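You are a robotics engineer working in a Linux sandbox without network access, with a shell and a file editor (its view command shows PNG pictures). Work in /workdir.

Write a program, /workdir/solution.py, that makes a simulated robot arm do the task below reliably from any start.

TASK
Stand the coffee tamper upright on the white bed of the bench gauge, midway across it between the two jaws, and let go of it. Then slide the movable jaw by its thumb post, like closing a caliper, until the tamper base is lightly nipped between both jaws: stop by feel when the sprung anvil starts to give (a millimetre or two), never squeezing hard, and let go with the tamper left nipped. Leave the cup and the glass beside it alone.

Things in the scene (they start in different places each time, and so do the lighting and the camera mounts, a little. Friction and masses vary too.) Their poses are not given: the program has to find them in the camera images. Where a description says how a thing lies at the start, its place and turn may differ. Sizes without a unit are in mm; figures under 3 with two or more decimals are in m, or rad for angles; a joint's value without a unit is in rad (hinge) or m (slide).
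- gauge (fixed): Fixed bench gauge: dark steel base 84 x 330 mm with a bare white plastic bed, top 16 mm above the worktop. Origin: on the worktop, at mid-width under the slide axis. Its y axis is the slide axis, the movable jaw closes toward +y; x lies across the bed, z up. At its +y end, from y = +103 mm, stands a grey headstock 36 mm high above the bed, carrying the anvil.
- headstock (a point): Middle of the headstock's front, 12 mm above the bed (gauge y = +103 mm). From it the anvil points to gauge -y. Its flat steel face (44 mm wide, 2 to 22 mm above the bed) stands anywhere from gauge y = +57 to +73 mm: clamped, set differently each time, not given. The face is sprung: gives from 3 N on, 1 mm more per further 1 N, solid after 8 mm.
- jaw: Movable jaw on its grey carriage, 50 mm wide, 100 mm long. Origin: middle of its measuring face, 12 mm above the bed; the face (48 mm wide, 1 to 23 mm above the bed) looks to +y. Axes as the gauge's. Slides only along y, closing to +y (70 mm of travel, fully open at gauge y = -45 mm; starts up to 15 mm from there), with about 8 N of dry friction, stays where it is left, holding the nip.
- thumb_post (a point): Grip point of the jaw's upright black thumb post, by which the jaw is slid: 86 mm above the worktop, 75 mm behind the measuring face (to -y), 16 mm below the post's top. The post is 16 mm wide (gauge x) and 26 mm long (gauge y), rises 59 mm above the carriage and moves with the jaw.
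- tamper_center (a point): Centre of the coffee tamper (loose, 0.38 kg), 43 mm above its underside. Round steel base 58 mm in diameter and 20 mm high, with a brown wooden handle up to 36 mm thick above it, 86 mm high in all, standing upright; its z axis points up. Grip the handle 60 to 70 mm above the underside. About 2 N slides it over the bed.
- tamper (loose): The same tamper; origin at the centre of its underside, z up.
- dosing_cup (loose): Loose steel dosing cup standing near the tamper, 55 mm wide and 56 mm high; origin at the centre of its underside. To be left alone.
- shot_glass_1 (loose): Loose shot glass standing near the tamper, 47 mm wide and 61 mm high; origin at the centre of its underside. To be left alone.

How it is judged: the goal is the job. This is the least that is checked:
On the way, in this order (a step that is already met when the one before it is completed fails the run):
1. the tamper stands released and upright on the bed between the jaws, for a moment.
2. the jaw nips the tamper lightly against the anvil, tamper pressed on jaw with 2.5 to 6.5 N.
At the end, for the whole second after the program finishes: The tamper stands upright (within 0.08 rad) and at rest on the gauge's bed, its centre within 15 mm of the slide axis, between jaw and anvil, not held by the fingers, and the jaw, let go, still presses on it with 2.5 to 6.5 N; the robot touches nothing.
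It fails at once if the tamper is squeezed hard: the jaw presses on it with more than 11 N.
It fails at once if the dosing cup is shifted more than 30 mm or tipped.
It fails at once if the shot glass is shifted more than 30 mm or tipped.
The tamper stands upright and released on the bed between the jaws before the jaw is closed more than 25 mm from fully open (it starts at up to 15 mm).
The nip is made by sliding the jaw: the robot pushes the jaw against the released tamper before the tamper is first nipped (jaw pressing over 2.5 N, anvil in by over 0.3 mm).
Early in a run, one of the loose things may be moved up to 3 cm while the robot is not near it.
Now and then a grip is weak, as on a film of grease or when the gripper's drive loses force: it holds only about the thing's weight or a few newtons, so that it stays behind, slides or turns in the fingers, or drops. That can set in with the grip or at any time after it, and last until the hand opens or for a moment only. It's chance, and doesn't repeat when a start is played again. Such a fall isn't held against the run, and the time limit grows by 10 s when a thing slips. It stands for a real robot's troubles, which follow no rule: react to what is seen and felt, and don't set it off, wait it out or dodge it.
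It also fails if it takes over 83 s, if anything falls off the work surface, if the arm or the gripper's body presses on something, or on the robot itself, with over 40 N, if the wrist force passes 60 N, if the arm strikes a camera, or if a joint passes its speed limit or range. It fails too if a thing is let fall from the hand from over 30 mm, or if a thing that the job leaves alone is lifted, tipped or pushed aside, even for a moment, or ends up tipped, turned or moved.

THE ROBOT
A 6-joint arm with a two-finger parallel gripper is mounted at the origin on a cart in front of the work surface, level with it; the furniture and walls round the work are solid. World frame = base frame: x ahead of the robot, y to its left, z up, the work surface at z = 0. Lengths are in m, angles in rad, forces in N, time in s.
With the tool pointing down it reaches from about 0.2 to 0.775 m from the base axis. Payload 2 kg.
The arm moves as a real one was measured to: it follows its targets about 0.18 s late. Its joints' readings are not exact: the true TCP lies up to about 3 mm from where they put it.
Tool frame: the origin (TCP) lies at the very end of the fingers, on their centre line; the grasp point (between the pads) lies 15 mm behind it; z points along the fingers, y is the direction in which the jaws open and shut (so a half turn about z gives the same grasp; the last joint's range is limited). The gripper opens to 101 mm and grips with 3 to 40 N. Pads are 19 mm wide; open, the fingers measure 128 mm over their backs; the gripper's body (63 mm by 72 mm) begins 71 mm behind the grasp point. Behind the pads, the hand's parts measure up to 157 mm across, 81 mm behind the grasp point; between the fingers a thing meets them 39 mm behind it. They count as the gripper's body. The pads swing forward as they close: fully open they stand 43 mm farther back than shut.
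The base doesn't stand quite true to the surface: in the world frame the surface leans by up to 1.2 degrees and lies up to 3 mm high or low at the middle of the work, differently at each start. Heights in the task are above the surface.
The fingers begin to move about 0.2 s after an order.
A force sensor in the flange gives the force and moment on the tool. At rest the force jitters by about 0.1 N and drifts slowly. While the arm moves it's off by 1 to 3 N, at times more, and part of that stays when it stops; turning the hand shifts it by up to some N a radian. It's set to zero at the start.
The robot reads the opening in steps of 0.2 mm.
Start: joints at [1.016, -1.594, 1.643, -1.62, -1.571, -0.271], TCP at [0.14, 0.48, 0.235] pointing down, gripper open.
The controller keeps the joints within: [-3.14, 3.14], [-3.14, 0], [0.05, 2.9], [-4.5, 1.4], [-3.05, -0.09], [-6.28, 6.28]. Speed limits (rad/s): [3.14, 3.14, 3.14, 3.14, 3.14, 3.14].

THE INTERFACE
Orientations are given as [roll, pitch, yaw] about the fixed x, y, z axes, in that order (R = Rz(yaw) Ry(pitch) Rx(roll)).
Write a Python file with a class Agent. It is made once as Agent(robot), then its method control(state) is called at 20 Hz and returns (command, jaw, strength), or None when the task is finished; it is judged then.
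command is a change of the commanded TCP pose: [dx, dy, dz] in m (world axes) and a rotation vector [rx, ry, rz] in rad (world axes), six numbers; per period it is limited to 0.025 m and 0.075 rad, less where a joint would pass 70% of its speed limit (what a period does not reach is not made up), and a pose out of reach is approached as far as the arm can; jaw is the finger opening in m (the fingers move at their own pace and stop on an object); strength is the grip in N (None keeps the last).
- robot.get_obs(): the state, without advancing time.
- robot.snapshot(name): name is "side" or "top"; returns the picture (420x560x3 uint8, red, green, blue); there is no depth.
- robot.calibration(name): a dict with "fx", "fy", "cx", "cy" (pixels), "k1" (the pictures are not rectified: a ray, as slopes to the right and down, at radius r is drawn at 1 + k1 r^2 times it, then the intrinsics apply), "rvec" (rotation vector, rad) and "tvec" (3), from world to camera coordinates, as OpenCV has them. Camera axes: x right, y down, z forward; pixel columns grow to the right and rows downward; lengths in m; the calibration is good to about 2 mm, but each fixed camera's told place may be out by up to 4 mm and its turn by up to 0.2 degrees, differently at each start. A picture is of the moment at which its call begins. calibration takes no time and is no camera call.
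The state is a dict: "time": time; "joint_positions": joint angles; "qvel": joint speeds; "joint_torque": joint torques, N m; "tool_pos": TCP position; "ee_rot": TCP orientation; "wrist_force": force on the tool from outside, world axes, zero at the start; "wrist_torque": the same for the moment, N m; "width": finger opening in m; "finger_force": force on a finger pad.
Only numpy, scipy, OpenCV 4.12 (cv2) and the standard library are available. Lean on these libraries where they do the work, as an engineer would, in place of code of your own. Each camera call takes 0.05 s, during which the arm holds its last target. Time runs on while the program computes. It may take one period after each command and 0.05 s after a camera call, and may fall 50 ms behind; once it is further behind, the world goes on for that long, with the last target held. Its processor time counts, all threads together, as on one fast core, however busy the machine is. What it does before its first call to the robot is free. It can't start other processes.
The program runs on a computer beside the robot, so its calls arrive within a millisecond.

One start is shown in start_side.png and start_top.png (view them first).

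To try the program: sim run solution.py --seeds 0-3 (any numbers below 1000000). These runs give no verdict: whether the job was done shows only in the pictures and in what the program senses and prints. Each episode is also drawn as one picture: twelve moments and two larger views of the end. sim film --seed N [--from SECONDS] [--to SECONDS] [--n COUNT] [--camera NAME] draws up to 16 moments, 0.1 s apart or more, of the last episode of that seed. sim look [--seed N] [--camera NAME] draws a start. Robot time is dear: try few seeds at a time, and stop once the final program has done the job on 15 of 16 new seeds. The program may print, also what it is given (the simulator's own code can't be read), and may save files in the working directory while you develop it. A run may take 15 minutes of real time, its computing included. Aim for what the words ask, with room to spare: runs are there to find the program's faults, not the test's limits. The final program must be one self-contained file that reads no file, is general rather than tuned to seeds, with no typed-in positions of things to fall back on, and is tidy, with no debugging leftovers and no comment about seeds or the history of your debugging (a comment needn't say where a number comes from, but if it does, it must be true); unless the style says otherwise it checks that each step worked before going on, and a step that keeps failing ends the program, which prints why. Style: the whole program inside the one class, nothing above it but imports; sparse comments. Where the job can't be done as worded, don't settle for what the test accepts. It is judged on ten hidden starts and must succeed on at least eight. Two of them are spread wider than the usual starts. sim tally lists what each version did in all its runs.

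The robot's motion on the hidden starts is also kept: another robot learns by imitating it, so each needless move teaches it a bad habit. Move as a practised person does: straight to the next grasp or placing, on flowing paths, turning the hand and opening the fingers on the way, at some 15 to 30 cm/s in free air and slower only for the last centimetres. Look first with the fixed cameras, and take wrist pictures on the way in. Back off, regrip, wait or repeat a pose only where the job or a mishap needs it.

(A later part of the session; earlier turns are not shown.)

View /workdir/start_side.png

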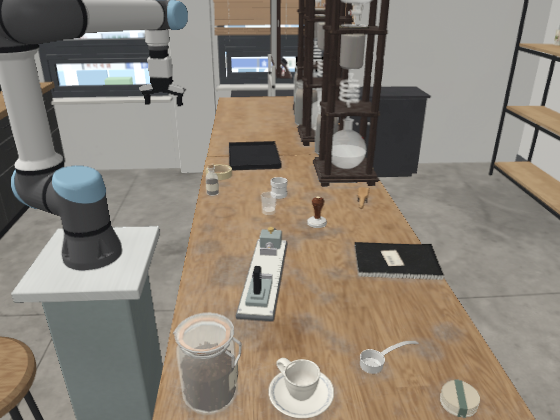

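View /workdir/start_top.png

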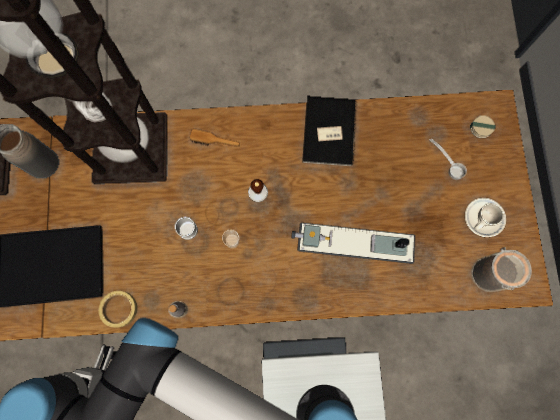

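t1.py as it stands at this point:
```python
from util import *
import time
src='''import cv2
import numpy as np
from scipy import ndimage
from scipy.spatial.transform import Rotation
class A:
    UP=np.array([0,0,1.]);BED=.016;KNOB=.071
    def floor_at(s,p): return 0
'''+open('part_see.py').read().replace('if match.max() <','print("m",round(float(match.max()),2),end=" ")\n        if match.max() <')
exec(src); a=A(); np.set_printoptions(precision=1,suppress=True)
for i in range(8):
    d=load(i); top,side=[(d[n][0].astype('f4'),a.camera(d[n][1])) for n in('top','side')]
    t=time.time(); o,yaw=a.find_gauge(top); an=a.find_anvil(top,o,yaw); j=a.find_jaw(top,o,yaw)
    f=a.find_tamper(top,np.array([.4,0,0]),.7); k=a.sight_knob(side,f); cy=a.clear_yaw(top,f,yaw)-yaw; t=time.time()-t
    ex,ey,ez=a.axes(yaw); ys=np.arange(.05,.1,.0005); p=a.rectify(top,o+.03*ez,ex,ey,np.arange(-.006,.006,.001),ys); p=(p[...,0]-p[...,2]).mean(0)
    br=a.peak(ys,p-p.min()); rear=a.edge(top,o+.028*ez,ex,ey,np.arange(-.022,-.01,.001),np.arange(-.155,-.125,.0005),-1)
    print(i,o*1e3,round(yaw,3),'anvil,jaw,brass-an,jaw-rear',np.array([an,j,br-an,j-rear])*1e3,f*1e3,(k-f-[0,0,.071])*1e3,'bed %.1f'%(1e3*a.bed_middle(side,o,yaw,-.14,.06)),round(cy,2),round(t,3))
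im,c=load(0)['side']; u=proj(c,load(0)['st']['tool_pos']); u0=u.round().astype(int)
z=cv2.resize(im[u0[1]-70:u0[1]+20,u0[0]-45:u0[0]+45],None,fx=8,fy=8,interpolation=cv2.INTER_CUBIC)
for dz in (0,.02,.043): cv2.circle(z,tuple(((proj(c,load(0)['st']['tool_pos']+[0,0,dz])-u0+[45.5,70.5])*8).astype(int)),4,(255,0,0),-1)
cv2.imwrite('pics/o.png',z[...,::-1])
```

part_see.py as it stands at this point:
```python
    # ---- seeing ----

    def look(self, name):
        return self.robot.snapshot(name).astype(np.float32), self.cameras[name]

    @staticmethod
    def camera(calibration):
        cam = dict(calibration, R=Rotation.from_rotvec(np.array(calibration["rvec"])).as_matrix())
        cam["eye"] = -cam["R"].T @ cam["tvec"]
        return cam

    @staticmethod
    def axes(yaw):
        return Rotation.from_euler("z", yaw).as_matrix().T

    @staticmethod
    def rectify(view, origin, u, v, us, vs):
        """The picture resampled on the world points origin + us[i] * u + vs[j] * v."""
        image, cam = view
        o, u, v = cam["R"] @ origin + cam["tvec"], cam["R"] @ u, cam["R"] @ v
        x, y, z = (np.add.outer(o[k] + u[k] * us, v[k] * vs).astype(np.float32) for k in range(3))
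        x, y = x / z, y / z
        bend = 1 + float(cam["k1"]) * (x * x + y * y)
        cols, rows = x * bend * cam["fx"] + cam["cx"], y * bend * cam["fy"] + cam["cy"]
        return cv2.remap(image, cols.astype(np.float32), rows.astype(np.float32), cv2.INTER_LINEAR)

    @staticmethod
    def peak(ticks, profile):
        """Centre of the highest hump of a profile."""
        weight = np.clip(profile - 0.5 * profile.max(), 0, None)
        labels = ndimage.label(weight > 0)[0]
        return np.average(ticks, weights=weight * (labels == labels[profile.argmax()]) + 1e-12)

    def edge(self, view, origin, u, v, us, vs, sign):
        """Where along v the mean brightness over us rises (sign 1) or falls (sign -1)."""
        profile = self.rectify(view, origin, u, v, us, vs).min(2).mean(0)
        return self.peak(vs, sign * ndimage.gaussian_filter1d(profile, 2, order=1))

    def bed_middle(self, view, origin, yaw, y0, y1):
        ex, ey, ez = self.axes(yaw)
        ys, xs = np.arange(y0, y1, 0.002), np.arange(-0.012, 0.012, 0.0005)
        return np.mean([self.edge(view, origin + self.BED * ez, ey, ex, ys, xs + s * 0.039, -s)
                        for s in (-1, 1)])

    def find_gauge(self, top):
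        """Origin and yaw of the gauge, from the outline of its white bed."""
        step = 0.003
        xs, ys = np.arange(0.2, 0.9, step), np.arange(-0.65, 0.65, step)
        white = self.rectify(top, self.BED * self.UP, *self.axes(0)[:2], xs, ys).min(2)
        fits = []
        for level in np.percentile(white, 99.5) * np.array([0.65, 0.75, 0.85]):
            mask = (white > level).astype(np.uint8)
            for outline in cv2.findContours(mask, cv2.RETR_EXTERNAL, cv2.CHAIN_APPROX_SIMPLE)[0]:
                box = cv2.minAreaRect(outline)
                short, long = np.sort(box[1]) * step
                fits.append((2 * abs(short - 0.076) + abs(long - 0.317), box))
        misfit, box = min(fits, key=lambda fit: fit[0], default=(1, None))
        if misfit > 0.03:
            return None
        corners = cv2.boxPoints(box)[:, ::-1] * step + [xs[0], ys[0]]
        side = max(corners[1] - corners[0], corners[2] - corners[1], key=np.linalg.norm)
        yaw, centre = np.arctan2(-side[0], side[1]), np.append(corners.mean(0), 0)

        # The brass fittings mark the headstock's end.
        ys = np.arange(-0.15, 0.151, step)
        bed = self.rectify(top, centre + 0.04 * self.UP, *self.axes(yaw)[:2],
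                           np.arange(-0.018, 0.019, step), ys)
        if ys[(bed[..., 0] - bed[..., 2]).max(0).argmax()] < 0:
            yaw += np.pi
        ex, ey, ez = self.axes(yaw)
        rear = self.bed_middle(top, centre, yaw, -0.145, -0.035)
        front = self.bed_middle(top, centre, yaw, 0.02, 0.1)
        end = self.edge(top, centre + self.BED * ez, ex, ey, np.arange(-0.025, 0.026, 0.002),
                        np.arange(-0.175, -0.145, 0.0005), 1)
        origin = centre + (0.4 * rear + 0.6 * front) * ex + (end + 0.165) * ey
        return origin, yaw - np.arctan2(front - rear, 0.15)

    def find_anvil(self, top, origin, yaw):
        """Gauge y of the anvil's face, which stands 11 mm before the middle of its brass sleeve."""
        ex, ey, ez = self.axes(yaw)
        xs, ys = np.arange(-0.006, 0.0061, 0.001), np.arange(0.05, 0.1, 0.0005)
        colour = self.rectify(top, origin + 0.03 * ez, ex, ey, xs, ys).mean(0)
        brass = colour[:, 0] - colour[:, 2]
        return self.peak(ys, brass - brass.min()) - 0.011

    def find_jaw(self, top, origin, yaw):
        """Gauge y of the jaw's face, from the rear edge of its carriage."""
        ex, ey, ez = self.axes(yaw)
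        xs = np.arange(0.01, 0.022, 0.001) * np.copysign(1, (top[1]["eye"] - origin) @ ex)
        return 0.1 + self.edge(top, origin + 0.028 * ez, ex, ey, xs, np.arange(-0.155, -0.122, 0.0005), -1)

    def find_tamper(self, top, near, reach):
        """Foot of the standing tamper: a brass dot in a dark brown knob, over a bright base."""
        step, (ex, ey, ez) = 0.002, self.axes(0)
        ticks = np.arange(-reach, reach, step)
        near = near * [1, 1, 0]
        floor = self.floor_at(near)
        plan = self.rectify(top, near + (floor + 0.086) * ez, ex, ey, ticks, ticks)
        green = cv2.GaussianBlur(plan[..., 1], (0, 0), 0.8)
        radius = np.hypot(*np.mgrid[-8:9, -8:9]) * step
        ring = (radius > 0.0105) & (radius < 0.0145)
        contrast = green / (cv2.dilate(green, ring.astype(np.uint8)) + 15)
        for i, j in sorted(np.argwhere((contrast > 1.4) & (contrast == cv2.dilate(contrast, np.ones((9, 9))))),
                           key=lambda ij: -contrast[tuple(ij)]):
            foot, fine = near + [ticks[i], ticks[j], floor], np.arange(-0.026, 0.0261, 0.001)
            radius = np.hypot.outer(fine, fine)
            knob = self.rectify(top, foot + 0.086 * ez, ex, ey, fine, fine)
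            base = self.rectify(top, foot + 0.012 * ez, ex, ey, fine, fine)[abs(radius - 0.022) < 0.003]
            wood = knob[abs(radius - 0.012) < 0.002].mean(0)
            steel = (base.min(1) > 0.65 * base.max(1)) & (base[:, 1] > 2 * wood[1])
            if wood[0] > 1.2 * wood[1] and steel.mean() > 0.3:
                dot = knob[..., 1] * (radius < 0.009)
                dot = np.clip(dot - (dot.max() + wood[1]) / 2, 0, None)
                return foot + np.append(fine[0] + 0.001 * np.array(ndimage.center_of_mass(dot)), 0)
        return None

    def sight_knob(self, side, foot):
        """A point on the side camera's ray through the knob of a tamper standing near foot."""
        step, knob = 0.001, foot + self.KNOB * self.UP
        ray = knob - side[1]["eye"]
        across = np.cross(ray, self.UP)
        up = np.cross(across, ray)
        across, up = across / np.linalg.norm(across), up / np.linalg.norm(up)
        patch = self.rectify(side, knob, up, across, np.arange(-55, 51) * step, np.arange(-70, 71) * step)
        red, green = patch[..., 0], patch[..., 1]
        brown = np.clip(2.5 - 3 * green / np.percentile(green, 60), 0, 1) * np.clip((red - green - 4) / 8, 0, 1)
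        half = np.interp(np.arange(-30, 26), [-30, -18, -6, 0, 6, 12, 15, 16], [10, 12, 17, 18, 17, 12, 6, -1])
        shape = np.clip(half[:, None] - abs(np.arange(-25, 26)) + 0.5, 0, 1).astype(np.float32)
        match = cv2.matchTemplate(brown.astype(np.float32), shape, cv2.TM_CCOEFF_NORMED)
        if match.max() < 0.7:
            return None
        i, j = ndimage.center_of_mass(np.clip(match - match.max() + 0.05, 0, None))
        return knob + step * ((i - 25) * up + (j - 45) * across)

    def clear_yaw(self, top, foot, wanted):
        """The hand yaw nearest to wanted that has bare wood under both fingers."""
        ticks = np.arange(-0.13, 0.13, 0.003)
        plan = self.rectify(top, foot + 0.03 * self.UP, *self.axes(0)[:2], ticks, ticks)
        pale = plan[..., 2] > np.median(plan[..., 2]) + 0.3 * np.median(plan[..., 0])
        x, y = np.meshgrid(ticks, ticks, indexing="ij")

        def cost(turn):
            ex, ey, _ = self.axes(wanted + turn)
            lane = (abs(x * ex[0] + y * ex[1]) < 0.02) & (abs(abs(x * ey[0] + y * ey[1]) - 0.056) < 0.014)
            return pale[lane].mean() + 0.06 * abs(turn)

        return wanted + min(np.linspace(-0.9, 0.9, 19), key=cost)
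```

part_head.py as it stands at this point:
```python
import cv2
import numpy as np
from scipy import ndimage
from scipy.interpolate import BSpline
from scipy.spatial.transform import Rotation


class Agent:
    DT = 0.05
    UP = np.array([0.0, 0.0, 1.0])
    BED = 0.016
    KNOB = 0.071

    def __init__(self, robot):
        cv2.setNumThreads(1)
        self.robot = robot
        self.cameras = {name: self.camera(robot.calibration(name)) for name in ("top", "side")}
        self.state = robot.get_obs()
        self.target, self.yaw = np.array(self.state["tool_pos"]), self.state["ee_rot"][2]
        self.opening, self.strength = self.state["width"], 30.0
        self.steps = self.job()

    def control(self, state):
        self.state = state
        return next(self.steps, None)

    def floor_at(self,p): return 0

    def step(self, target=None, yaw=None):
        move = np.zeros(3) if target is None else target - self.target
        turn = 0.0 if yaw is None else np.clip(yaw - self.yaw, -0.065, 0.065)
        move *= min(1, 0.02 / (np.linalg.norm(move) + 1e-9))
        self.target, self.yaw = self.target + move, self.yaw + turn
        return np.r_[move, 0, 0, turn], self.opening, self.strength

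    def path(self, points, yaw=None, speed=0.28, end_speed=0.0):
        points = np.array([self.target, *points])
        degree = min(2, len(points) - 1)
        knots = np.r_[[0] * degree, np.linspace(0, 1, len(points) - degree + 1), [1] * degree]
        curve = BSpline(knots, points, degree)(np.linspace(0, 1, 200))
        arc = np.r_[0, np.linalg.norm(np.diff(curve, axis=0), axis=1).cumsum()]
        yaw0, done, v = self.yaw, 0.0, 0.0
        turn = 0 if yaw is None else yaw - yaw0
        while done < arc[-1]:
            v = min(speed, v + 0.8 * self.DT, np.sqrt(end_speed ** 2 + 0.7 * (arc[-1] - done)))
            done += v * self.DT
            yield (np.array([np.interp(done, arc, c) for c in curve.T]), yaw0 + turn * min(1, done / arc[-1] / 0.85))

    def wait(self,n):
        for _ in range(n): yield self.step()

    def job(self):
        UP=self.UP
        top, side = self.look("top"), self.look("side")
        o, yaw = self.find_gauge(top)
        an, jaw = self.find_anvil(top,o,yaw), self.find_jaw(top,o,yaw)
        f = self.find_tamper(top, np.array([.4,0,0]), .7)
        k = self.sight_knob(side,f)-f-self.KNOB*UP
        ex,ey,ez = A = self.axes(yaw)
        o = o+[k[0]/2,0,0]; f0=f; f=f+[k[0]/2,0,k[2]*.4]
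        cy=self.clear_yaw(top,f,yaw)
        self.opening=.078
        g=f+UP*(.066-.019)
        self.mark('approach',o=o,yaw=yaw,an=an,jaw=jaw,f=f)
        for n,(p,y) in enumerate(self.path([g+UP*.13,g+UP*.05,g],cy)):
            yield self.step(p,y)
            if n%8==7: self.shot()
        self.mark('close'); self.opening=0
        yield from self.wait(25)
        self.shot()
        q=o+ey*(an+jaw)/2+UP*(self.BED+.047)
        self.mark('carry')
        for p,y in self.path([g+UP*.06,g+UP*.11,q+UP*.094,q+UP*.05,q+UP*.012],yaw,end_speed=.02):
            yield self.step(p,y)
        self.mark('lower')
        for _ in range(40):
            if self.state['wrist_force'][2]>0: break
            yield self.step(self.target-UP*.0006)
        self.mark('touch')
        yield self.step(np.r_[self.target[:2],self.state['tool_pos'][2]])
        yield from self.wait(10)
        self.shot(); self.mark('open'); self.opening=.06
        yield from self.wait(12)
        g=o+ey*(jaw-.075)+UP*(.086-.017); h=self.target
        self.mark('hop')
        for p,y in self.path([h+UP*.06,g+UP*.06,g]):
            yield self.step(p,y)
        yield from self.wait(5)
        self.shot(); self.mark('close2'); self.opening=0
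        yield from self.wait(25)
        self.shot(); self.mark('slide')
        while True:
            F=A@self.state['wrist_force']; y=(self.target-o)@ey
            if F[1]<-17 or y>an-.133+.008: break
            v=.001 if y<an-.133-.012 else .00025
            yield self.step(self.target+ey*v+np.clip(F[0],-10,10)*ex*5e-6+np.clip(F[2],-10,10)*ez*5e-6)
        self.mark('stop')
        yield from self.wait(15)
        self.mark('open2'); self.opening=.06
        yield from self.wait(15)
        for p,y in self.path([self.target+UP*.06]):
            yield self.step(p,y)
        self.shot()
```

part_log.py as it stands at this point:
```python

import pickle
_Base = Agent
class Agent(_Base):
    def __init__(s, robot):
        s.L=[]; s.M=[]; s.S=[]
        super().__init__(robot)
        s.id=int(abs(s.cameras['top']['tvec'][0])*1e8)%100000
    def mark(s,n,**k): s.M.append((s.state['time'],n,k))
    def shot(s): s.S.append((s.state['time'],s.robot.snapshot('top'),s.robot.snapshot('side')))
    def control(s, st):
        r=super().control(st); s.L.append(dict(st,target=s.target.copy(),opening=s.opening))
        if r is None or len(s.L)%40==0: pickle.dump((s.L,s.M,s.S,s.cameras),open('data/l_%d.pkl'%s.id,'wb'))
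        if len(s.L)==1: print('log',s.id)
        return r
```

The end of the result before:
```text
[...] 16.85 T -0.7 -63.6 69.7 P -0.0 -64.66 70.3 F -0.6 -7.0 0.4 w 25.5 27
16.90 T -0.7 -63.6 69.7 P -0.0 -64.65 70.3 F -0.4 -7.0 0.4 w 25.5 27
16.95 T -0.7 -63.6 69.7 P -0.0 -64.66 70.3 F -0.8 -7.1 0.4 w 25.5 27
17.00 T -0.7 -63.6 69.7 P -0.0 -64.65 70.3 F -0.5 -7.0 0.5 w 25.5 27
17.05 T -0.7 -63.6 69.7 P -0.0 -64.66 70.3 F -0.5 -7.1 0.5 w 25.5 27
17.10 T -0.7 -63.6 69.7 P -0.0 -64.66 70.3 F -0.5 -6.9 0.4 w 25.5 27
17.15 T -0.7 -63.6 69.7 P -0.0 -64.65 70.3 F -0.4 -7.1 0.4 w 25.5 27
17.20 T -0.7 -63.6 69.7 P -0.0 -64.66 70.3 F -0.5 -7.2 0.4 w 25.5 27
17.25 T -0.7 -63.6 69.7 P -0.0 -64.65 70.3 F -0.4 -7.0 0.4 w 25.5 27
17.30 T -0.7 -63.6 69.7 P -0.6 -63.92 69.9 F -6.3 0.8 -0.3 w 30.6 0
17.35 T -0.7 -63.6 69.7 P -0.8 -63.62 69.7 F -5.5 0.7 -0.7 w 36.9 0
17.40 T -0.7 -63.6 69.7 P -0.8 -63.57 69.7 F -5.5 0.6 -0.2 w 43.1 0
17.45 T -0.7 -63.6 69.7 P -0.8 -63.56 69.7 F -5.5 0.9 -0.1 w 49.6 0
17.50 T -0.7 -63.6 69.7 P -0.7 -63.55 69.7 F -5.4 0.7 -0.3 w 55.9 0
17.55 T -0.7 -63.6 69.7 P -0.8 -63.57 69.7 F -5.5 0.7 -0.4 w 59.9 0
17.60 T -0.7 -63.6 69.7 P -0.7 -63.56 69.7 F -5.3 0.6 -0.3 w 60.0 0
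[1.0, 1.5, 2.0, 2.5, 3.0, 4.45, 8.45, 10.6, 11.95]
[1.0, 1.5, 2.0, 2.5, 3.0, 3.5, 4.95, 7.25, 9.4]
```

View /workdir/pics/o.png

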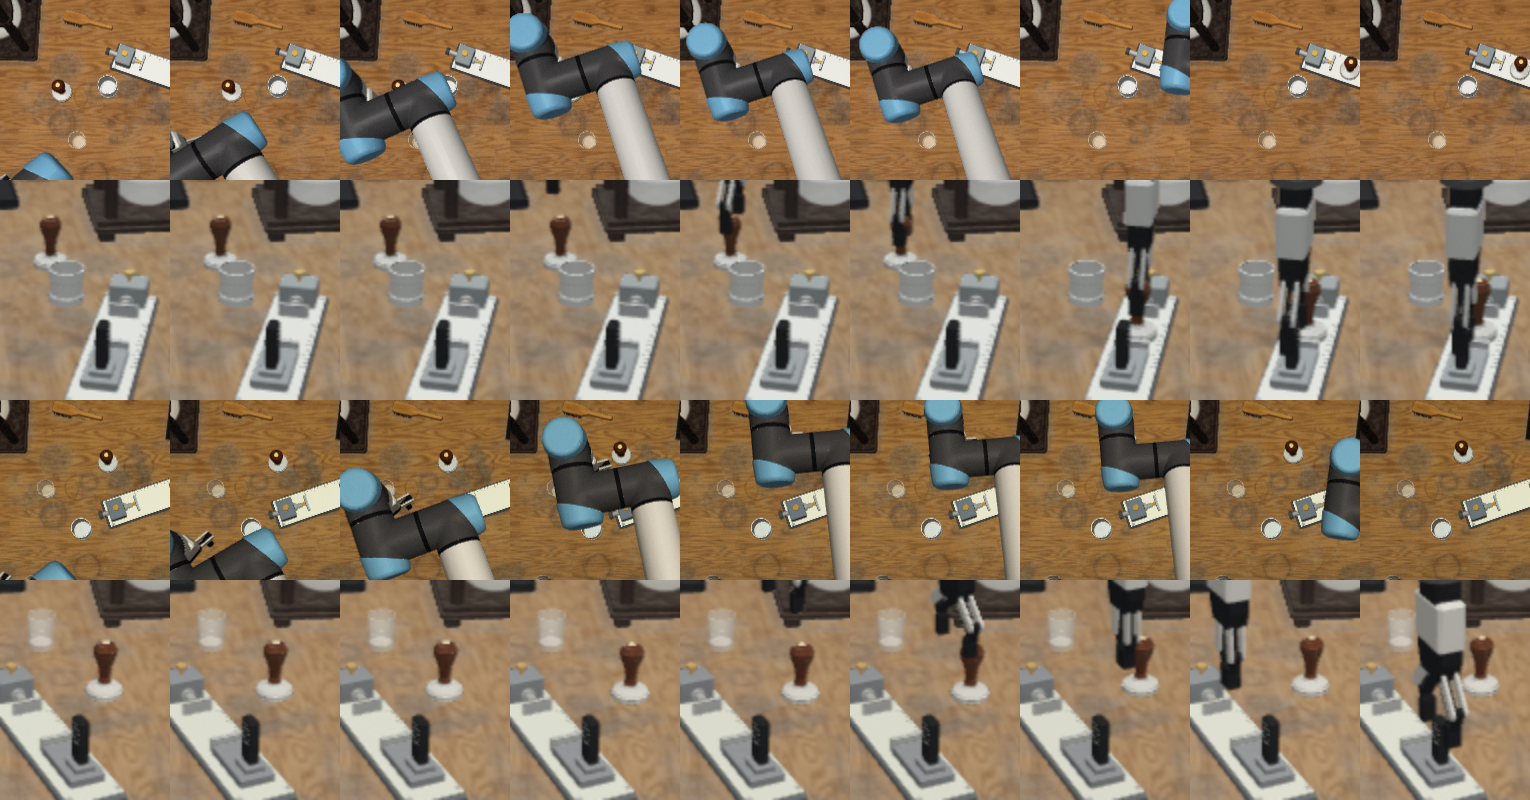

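```bash
cd /workdir; cat > part_head.py <<'E'
import cv2
import numpy as np
from scipy import ndimage
from scipy.interpolate import BSpline
from scipy.spatial.transform import Rotation


class Agent:
    """Stands the tamper on the gauge, then slides the jaw until the anvil is felt to give."""

    DT = 0.05
    UP = np.array([0.0, 0.0, 1.0])
    BED = 0.016
    RADIUS = 0.029
    KNOB = 0.071         # height of the handle's thickest part
    GRIP = 0.047         # TCP height that puts the pads' middle 66 mm up the handle
    POST_GRIP = 0.069    # the same for 86 mm up the post
    POST_BACK = 0.075
    CARRY = 0.09         # clears cup, glass and headstock
    GIVE = 0.0013
    TRIES = 4

    def __init__(self, robot):
        cv2.setNumThreads(1)
        self.robot = robot
        self.cameras = {name: self.camera(robot.calibration(name)) for name in ("top", "side")}
        self.state = robot.get_obs()
        self.target, self.yaw = np.array(self.state["tool_pos"]), self.state["ee_rot"][2]
        self.opening, self.strength = self.state["width"], 30.0
        self.steps = self.job()

    def control(self, state):
        self.state = state
        try:
            return next(self.steps, None)
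        except RuntimeError as reason:
            print("Stopped:", reason)
            return None

    # ---- the job ----

    def job(self):
        self.survey()
        for attempt in range(self.TRIES):
            if attempt:
                yield from self.find_again()
            if (yield from self.pick()) and (yield from self.place()) and (yield from self.reach_post()):
                break
        else:
            raise RuntimeError("could not stand the tamper between the jaws")
        self.felt = []
        for _ in range(self.TRIES):
            nipped = yield from self.nip()
            yield from self.release(0.055)
            if nipped:
                break
        yield from self.glide([self.target + 0.06 * self.UP])
        if not nipped:
            raise RuntimeError("could not keep hold of the thumb post")
        seen = self.tamper_on_bed()
        if seen is None or abs(seen[0]) > 0.015 or abs(seen[1] + self.RADIUS - self.anvil) > 0.006:
            raise RuntimeError("the anvil was felt, but the tamper is not seen standing against it")
        print("Done: the tamper is nipped.")

    def survey(self):
        for _ in range(self.TRIES):
            top, side = self.look("top"), self.look("side")
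            gauge = self.find_gauge(top)
            self.tamper = self.find_tamper(top, np.array([0.3, 0.0, 0.0]), 0.65)
            if gauge is not None and self.tamper is not None:
                break
        else:
            raise RuntimeError(f"the {'gauge' if gauge is None else 'tamper'} is not to be seen")
        self.origin, self.gauge_yaw = gauge
        self.frame = self.axes(self.gauge_yaw)
        self.anvil, self.jaw = self.find_anvil(top), self.find_jaw(top)
        self.clutter = self.find_clutter(top, self.tamper)

        # Places are kept as the top camera sees them; the hand aims between the two cameras.
        knob = self.sight_knob(side, self.tamper)
        self.parallax = np.zeros(3) if knob is None else knob - self.tamper - self.KNOB * self.UP
        if np.linalg.norm(self.parallax) > 0.02:
            self.parallax = np.zeros(3)
        self.shift = self.parallax * [0.5, 0, 0.45]

    def pick(self):
        self.opening, self.strength = 0.078, 30.0
        planned, yaw0 = self.tamper, self.yaw
        grasp = planned + self.shift + self.GRIP * self.UP
        above = np.append(grasp[:2], np.clip(self.target[2], grasp[2] + 0.07, grasp[2] + 0.13))
        wanted = self.nearest_yaw(self.gauge_yaw)
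        yaw, nudge, camera = self.clear_yaw(wanted), np.zeros(3), "top"
        for n, (point, share) in enumerate(self.path([above, grasp + 0.04 * self.UP, grasp], wanted - yaw0)):
            nudge += np.clip(self.tamper - planned - nudge, -0.005, 0.005)
            yield self.step(point + nudge, yaw0 + share * (yaw - yaw0))
            distance = np.linalg.norm(self.state["tool_pos"] - grasp - nudge)
            if n % 4 == 3 and 0.075 < distance < 0.35:
                foot = self.track(camera)
                if foot is None:
                    camera = "side"
                elif np.linalg.norm(foot - self.tamper) > (0.002 if camera == "top" else 0.004):
                    self.tamper = foot
                    yaw = self.clear_yaw(wanted)
        yield from self.glide([grasp + self.tamper - planned], yaw)
        return 0.03 < (yield from self.grip()) < 0.042

    def place(self):
        held, start, yaw0, up = self.state["width"], self.target, self.yaw, self.UP
        turn = self.nearest_yaw(self.gauge_yaw) - yaw0
        goal = self.to_world([0, (self.anvil + self.jaw) / 2, self.BED + self.GRIP])
        high = goal + (self.CARRY - self.BED) * up
        lifted = np.append(start[:2], max(high[2], start[2] + 0.04))
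        route = self.path([lifted - 0.035 * up, lifted, high, high - 0.03 * up, goal + 0.008 * up],
                          turn, end_speed=0.015)
        lift = []
        while self.target[2] > goal[2] - 0.02 and self.state["width"] > held - 0.008:
            point, share = next(route, (self.target - 0.015 * self.DT * up, 1))
            yield self.step(point, yaw0 + share * turn)
            lift.append(self.state["wrist_force"][2])
            near = np.linalg.norm(self.state["tool_pos"] - goal) < 0.04
            if share == 1 and near and lift[-1] > np.median(lift[-15:]) + 3.5:
                break
        else:
            return False
        self.opening = 0.062
        yield self.step(np.append(self.target[:2], self.state["tool_pos"][2]))
        self.set_down = self.to_gauge(self.state["tool_pos"])
        yield from self.release(self.opening)
        return True

    def reach_post(self):
        """Hops over to the post, and checks on the way that the tamper stands where it was put."""
        level = np.clip(self.set_down[2] - self.BED - self.GRIP, -0.007, 0.004)
        post = self.to_world([0, self.jaw - self.POST_BACK + 0.001, self.POST_GRIP + level])
        over = post + 0.055 * self.UP
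        route = [self.target + 0.04 * self.UP, np.append(self.target[:2], over[2]), over, post + 0.03 * self.UP, post]
        seen, nudge = None, np.zeros(3)
        for n, (point, _) in enumerate(self.path(route)):
            yield self.step(point + nudge)
            if seen is None and n % 2 and self.to_gauge(self.state["tool_pos"])[1] < self.set_down[1] - 0.085:
                seen = self.tamper_on_bed()
                if seen is not None:
                    nudge = np.clip(self.set_down[1] - seen[1], -0.008, 0.008) * self.frame[1]
        if seen is None:
            seen = self.tamper_on_bed()
        if seen is None or abs(seen[0]) > 0.009 or abs(seen[1] - self.set_down[1]) > 0.014:
            return False
        self.meets_tamper = self.set_down[1] - self.RADIUS - self.POST_BACK
        self.meets_anvil = self.meets_tamper + self.anvil - self.RADIUS - seen[1]
        return True

    def nip(self):
        """Slides the jaw until the push steps up by the anvil's preload, then GIVE further."""
        rest = []
        self.strength = 35.0
        for command in self.grip():
            rest.append(self.state["wrist_force"])
            yield command
        held, zero, touch = self.state["width"], np.mean(rest[:6], axis=0), None
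        if not 0.022 < held < 0.028:
            return False
        while True:
            force = self.frame @ (self.state["wrist_force"] - zero)
            spread = self.state["width"] - held
            y, aim = self.to_gauge(self.state["tool_pos"])[1] - spread / 2, self.to_gauge(self.target)[1]
            if abs(spread) > 0.0012:
                self.opening = 0.055
                yield self.step(self.target + min(0, y - aim) * self.frame[1])
                return False
            if -force[1] > 22 or y > self.meets_anvil + 0.009:
                yield from self.release(0.055)
                raise RuntimeError("the jaw jams" if -force[1] > 22 else "the anvil was not felt")
            if not self.felt or y > self.felt[-1][0]:
                self.felt.append((y, -force[1]))
            touch = self.find_touch(touch)
            if touch is None:
                speed = np.clip(3 * (self.meets_anvil - 0.004 - aim), 0.004, 0.05)
            elif y < touch + self.GIVE:
                flex = 0.00011 * -force[1]
                speed = np.clip((touch + self.GIVE + flex - aim) / self.DT, 0.0006, 0.004)
            else:
                return True
            comply = 1e-5 * np.clip(force, -20, 20)
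            yield self.step(self.target + np.array([comply[0], speed * self.DT, comply[2]]) @ self.frame)

    def find_touch(self, touch):
        """Where the push rose, and has stayed, above that which slides jaw and tamper together."""
        ys, push = np.array(self.felt).T
        end = (ys[-1] if touch is None else touch) - 0.0008
        sliding = push[(ys > max(self.meets_tamper + 0.0012, end - 0.005)) & (ys < end)]
        if len(sliding) >= 3:
            level = np.median(sliding)
        elif len(ys) > 8:
            level = np.median(push[ys < max(self.meets_tamper, ys[3])][-10:]) + 2
        else:
            return None
        if push[-2:].min() < level + (2.2 if touch is None else 1.8):
            return None
        return ys[np.flatnonzero(push < level + 1.8)[-1] + 1]

    def find_again(self):
        """After a miss or a slip: rises, and steps aside for the top camera if need be."""
        here = np.array(self.state["tool_pos"])
        yield from self.release(0.078)
        above = np.append(self.target[:2], max(self.target[2], 0.14))
        yield from self.glide([above])
        foot = self.track("side")
        if foot is not None and np.linalg.norm(foot - self.tamper) < 0.012:
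            self.tamper = foot
            return
        for swing in (-0.3, -0.6, 0.7):
            yield from self.glide([np.append(above[:2], 0.17) @ self.axes(swing)])
            for _ in range(4):
                yield self.step()
            top = self.look("top")
            foot = self.find_tamper(top, here * [1, 1, 0], 0.35)
            if foot is not None:
                if np.all(abs(self.frame @ (foot - self.origin))[:2] < [0.045, 0.165]):
                    foot = self.along_ray("top", foot, self.BED)
                self.tamper, self.clutter = foot, self.find_clutter(top, foot)
                return
        raise RuntimeError("the tamper is not seen standing anywhere")

    # ---- moving ----

    def step(self, target=None, yaw=None):
        move = np.zeros(3) if target is None else target - self.target
        move *= min(1, 0.024 / (np.linalg.norm(move) + 1e-9))
        turn = 0.0 if yaw is None else np.clip(yaw - self.yaw, -0.06, 0.06)
        self.target, self.yaw = self.target + move, self.yaw + turn
        return np.r_[move, 0, 0, turn], self.opening, self.strength

    def path(self, points, turn=0.0, speed=0.28, end_speed=0.0):
        """Timed points on a rounded path through points, each with the share of the turn due."""
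        points = np.array([self.target, *points])
        degree = min(2, len(points) - 1)
        knots = np.r_[[0] * degree, np.linspace(0, 1, len(points) - degree + 1), [1] * degree]
        curve = BSpline(knots, points, degree)(np.linspace(0, 1, 200))
        arc = np.r_[0, np.linalg.norm(np.diff(curve, axis=0), axis=1).cumsum()]
        speed = min(speed, max(0.05, 0.85 * arc[-1] / (abs(turn) + 1e-6)))
        done, v, then = 0.0, 0.0, self.robot.get_obs()["time"]
        while done < arc[-1] - 1e-5:
            now = self.robot.get_obs()["time"]
            dt, then = np.clip(now - then, self.DT, 2 * self.DT), now
            v = min(speed, v + 0.8 * dt, np.sqrt(end_speed ** 2 + 0.8 * (arc[-1] - done)))
            done += v * dt
            yield np.array([np.interp(done, arc, c) for c in curve.T]), min(1, done / (0.8 * arc[-1]))

    def glide(self, points, yaw=None, speed=0.28):
        yaw0, turn = self.yaw, 0 if yaw is None else yaw - self.yaw
        for point, share in self.path(points, turn, speed):
            yield self.step(point, yaw0 + share * turn)
        while abs(yaw0 + turn - self.yaw) > 1e-6:
            yield self.step(None, yaw0 + turn)

    def grip(self):
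        self.opening, widths = 0.0, []
        while len(widths) < 8 or (self.state["finger_force"] < 0.6 * self.strength and widths[-4] - widths[-1] > 0.0003):
            yield self.step()
            widths.append(self.state["width"])
        return widths[-1]

    def release(self, opening):
        self.opening, free = opening, min(self.state["width"] + 0.008, opening - 0.002)
        for _ in range(30):
            if self.state["width"] > free:
                return
            yield self.step()
        raise RuntimeError("the fingers do not open")

    def nearest_yaw(self, yaw):
        return yaw + np.pi * np.round((self.yaw - yaw) / np.pi)

    def clear_yaw(self, wanted):
        """The hand yaw nearest to wanted that keeps the fingers away from the tamper's neighbours."""
        def cost(turn):
            x, y = abs(self.axes(wanted + turn)[:2, :2] @ (self.clutter - self.tamper[:2]).T)
            return np.sum((x < 0.02) & (y < 0.07)) + 15 * abs(turn)

        return wanted + min(np.linspace(-0.9, 0.9, 19), key=cost)

    def to_world(self, point):
        return self.origin + self.shift + np.array(point) @ self.frame

    def to_gauge(self, point):
        return self.frame @ (point - self.origin - self.shift)

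E
python3 - <<'E'
s=open('part_see.py').read()
s=s[:s.index('    def clear_yaw')]+'''    def along_ray(self, name, point, height):
        eye = self.cameras[name]["eye"]
        return point + (point - eye) * (height - point[2]) / (point[2] - eye[2])

    def track(self, name):
        """The tamper's foot, looked for near where it was last seen."""
        view = self.look(name)
        if name == "top":
            return self.find_tamper(view, self.tamper, 0.07)
        knob = self.sight_knob(view, self.tamper + self.parallax)
        if knob is None:
            return None
        offset = self.parallax + self.KNOB * self.UP
        return self.along_ray(name, knob, self.tamper[2] + offset[2]) - offset

    def tamper_on_bed(self):
        foot = self.find_tamper(self.look("top"), self.origin + self.BED * self.UP, 0.09)
        return None if foot is None else self.frame @ (foot - self.origin)

    def find_clutter(self, top, foot):
        """Points round the tamper that are paler than the wood: steel and glass."""
        ticks = np.arange(-0.15, 0.15, 0.003)
        plan = self.rectify(top, np.append(foot[:2], 0.03), *self.axes(0)[:2], ticks, ticks)
        pale = ticks[np.argwhere(plan[..., 2] > np.median(plan[..., 2]) + 0.3 * np.median(plan[..., 0]))]
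        return pale[np.linalg.norm(pale, axis=1) > 0.042] + foot[:2]
'''
s=s.replace('''        near = near * [1, 1, 0]
        floor = self.floor_at(near)
''','').replace('(floor + 0.086)','0.086').replace('ticks[j], floor]','ticks[j], 0]')
a=s.index('    def find_anvil'); b=s.index('    def find_tamper')
s=s[:a]+s[a:b].replace(', origin, yaw)',')').replace('self.axes(yaw)','self.frame').replace('origin','self.origin')+s[b:]
open('part_see.py','w').write(s)
E
cat part_head.py part_see.py > solution.py
cat > part_log.py <<'E'

import pickle
_Base = Agent
np.set_printoptions(precision=1,suppress=True,linewidth=200)
def _wrap(n):
    def f(s,*a):
        s.M.append((s.state['time'],n,dict(o=s.origin+s.shift,yaw=s.gauge_yaw))); t0=s.tamper
        r=yield from getattr(_Base,n)(s,*a)
        x=''
        if n=='pick': x='moved %s par %s w %.1f turn %.2f at %s'%((s.tamper-t0)*1e3,s.parallax*1e3,s.state['width']*1e3,s.yaw-s.gauge_yaw,s.tamper*1e3)
        if n=='place' and r: x=s.set_down*1e3
        if n=='nip':
            ys,p=np.array(s.felt or [(0,0)]).T; t=s.T or 0
            x='meetT %.1f meetA %.1f touch %.1f end %.1f | jaw %.1f slide %.1f final %.1f'%(s.meets_tamper*1e3,s.meets_anvil*1e3,t*1e3,ys[-1]*1e3,np.median(p[ys<s.meets_tamper]),np.median(p[(ys<t-.001)&(ys>t-.006)]),p[-3:].mean())
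        print('%.2f'%s.state['time'],n,r,x)
        return r
    return f
class Agent(_Base):
    def __init__(s, robot):
        s.L=[]; s.M=[]; s.S=[]; s.T=None
        super().__init__(robot)
        s.id=int(abs(s.cameras['top']['tvec'][0])*1e8)%100000
    def look(s,n):
        v=super().look(n); s.S.append((s.state['time'],n,v[0].astype('u1'))); return v
    def find_touch(s,t):
        s.T=super().find_touch(t)
        if t is not None and s.T is None: print('false touch',t)
        return s.T
    def tamper_on_bed(s):
        r=super().tamper_on_bed(); print('  on bed',None if r is None else (r*1e3,'gap %.1f'%(1e3*(s.anvil-.029-r[1])))); return r
    def control(s, st):
        r=super().control(st); s.L.append(dict(st,target=s.target.copy(),opening=s.opening))
        if r is None: pickle.dump((s.L,s.M,s.S,s.cameras),open('data/l_%d.pkl'%s.id,'wb'))
        if len(s.L)==1: print('log',s.id)
        return r
for _n in ('pick','place','reach_post','nip','find_again'): setattr(Agent,_n,_wrap(_n))
E
cat solution.py part_log.py > exp.py; sim run exp.py --seeds 0-3
```

```text
seed 0: ran (13.8 s)
  peaks (forces smoothed over 0.04 s; joint_speed as a share of its limit): {'wrist_N': 13.36, 'joint_speed': 0.46}
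  printed:
    log 57507
    3.15 pick True moved [0. 0. 0.] par [-5.4  1.7  2.7] w 34.8 turn 3.14 at [579.9 333.    0. ]
    6.25 place True [ 0.3 19.4 59.9]
      on bed (array([-0.9, 18.4, 16. ]), 'gap 23.8')
    7.45 reach_post True 
    11.55 nip True meetT -84.6 meetA -60.8 touch -62.3 end -61.0 | jaw 9.0 slide 10.1 final 13.8
      on bed (array([ 1.9, 41.8, 16. ]), 'gap 0.4')
    Done: the tamper is nipped.
seed 1: ran (13.85 s)
  peaks (forces smoothed over 0.04 s; joint_speed as a share of its limit): {'wrist_N': 15.07, 'joint_speed': 0.22}
  printed:
    log 66682
    3.55 pick True moved [ 23. -11.   0.] par [ 6.4 -4.1 -6.4] w 35.0 turn 0.00 at [655.4 169.1   0. ]
    5.95 place True [ 0.2 10.6 65. ]
      on bed (array([ 1.1, 14. , 16. ]), 'gap 18.3')
    7.15 reach_post True 
    11.60 nip True meetT -93.4 meetA -75.1 touch -75.0 end -73.7 | jaw 8.3 slide 9.2 final 13.7
      on bed (array([-1.7, 32.7, 16. ]), 'gap -0.4')
    Done: the tamper is nipped.
seed 2: ran (13.75 s)
  peaks (forces smoothed over 0.04 s; joint_speed as a share of its limit): {'wrist_N': 22.18, 'joint_speed': 0.45}
  printed:
    log 33110
    3.30 pick True moved [14.5 10.2  0. ] par [-4.8  1.8  2.9] w 34.8 turn 3.14 at [616.6 275.6   0. ]
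    6.70 place True [ 0.5 15.6 57.8]
      on bed (array([-1. , 15.1, 16. ]), 'gap 22.3')
    7.90 reach_post True 
    11.50 nip True meetT -88.4 meetA -66.1 touch -67.8 end -66.4 | jaw 8.4 slide 9.2 final 13.5
      on bed (array([ 0.6, 36.7, 16. ]), 'gap 0.7')
    Done: the tamper is nipped.
seed 3: ran (14.5 s)
  peaks (forces smoothed over 0.04 s; joint_speed as a share of its limit): {'wrist_N': 14.58, 'joint_speed': 0.2}
  printed:
    log 74084
    3.20 pick True moved [20.5 -8.3  0. ] par [ 2.6 -2.  -3.9] w 34.8 turn 0.00 at [611.9 326.    0. ]
    6.75 place True [ 0.1  9.7 57.3]
      on bed (array([-0.2,  5.5, 16. ]), 'gap 24.0')
    7.95 reach_post True 
    12.25 nip True meetT -94.3 meetA -70.3 touch -69.6 end -68.3 | jaw 8.0 slide 8.9 final 12.8
      on bed (array([ 1.8, 30.7, 16. ]), 'gap -1.3')
    Done: the tamper is nipped.
seed 0 drawn, picture: /workdir/pics/film_14_0.png
seed 1 drawn, picture: /workdir/pics/film_14_1.png
seed 2 drawn, picture: /workdir/pics/film_14_2.png
seed 3 drawn, picture: /workdir/pics/film_14_3.png
4 run
```

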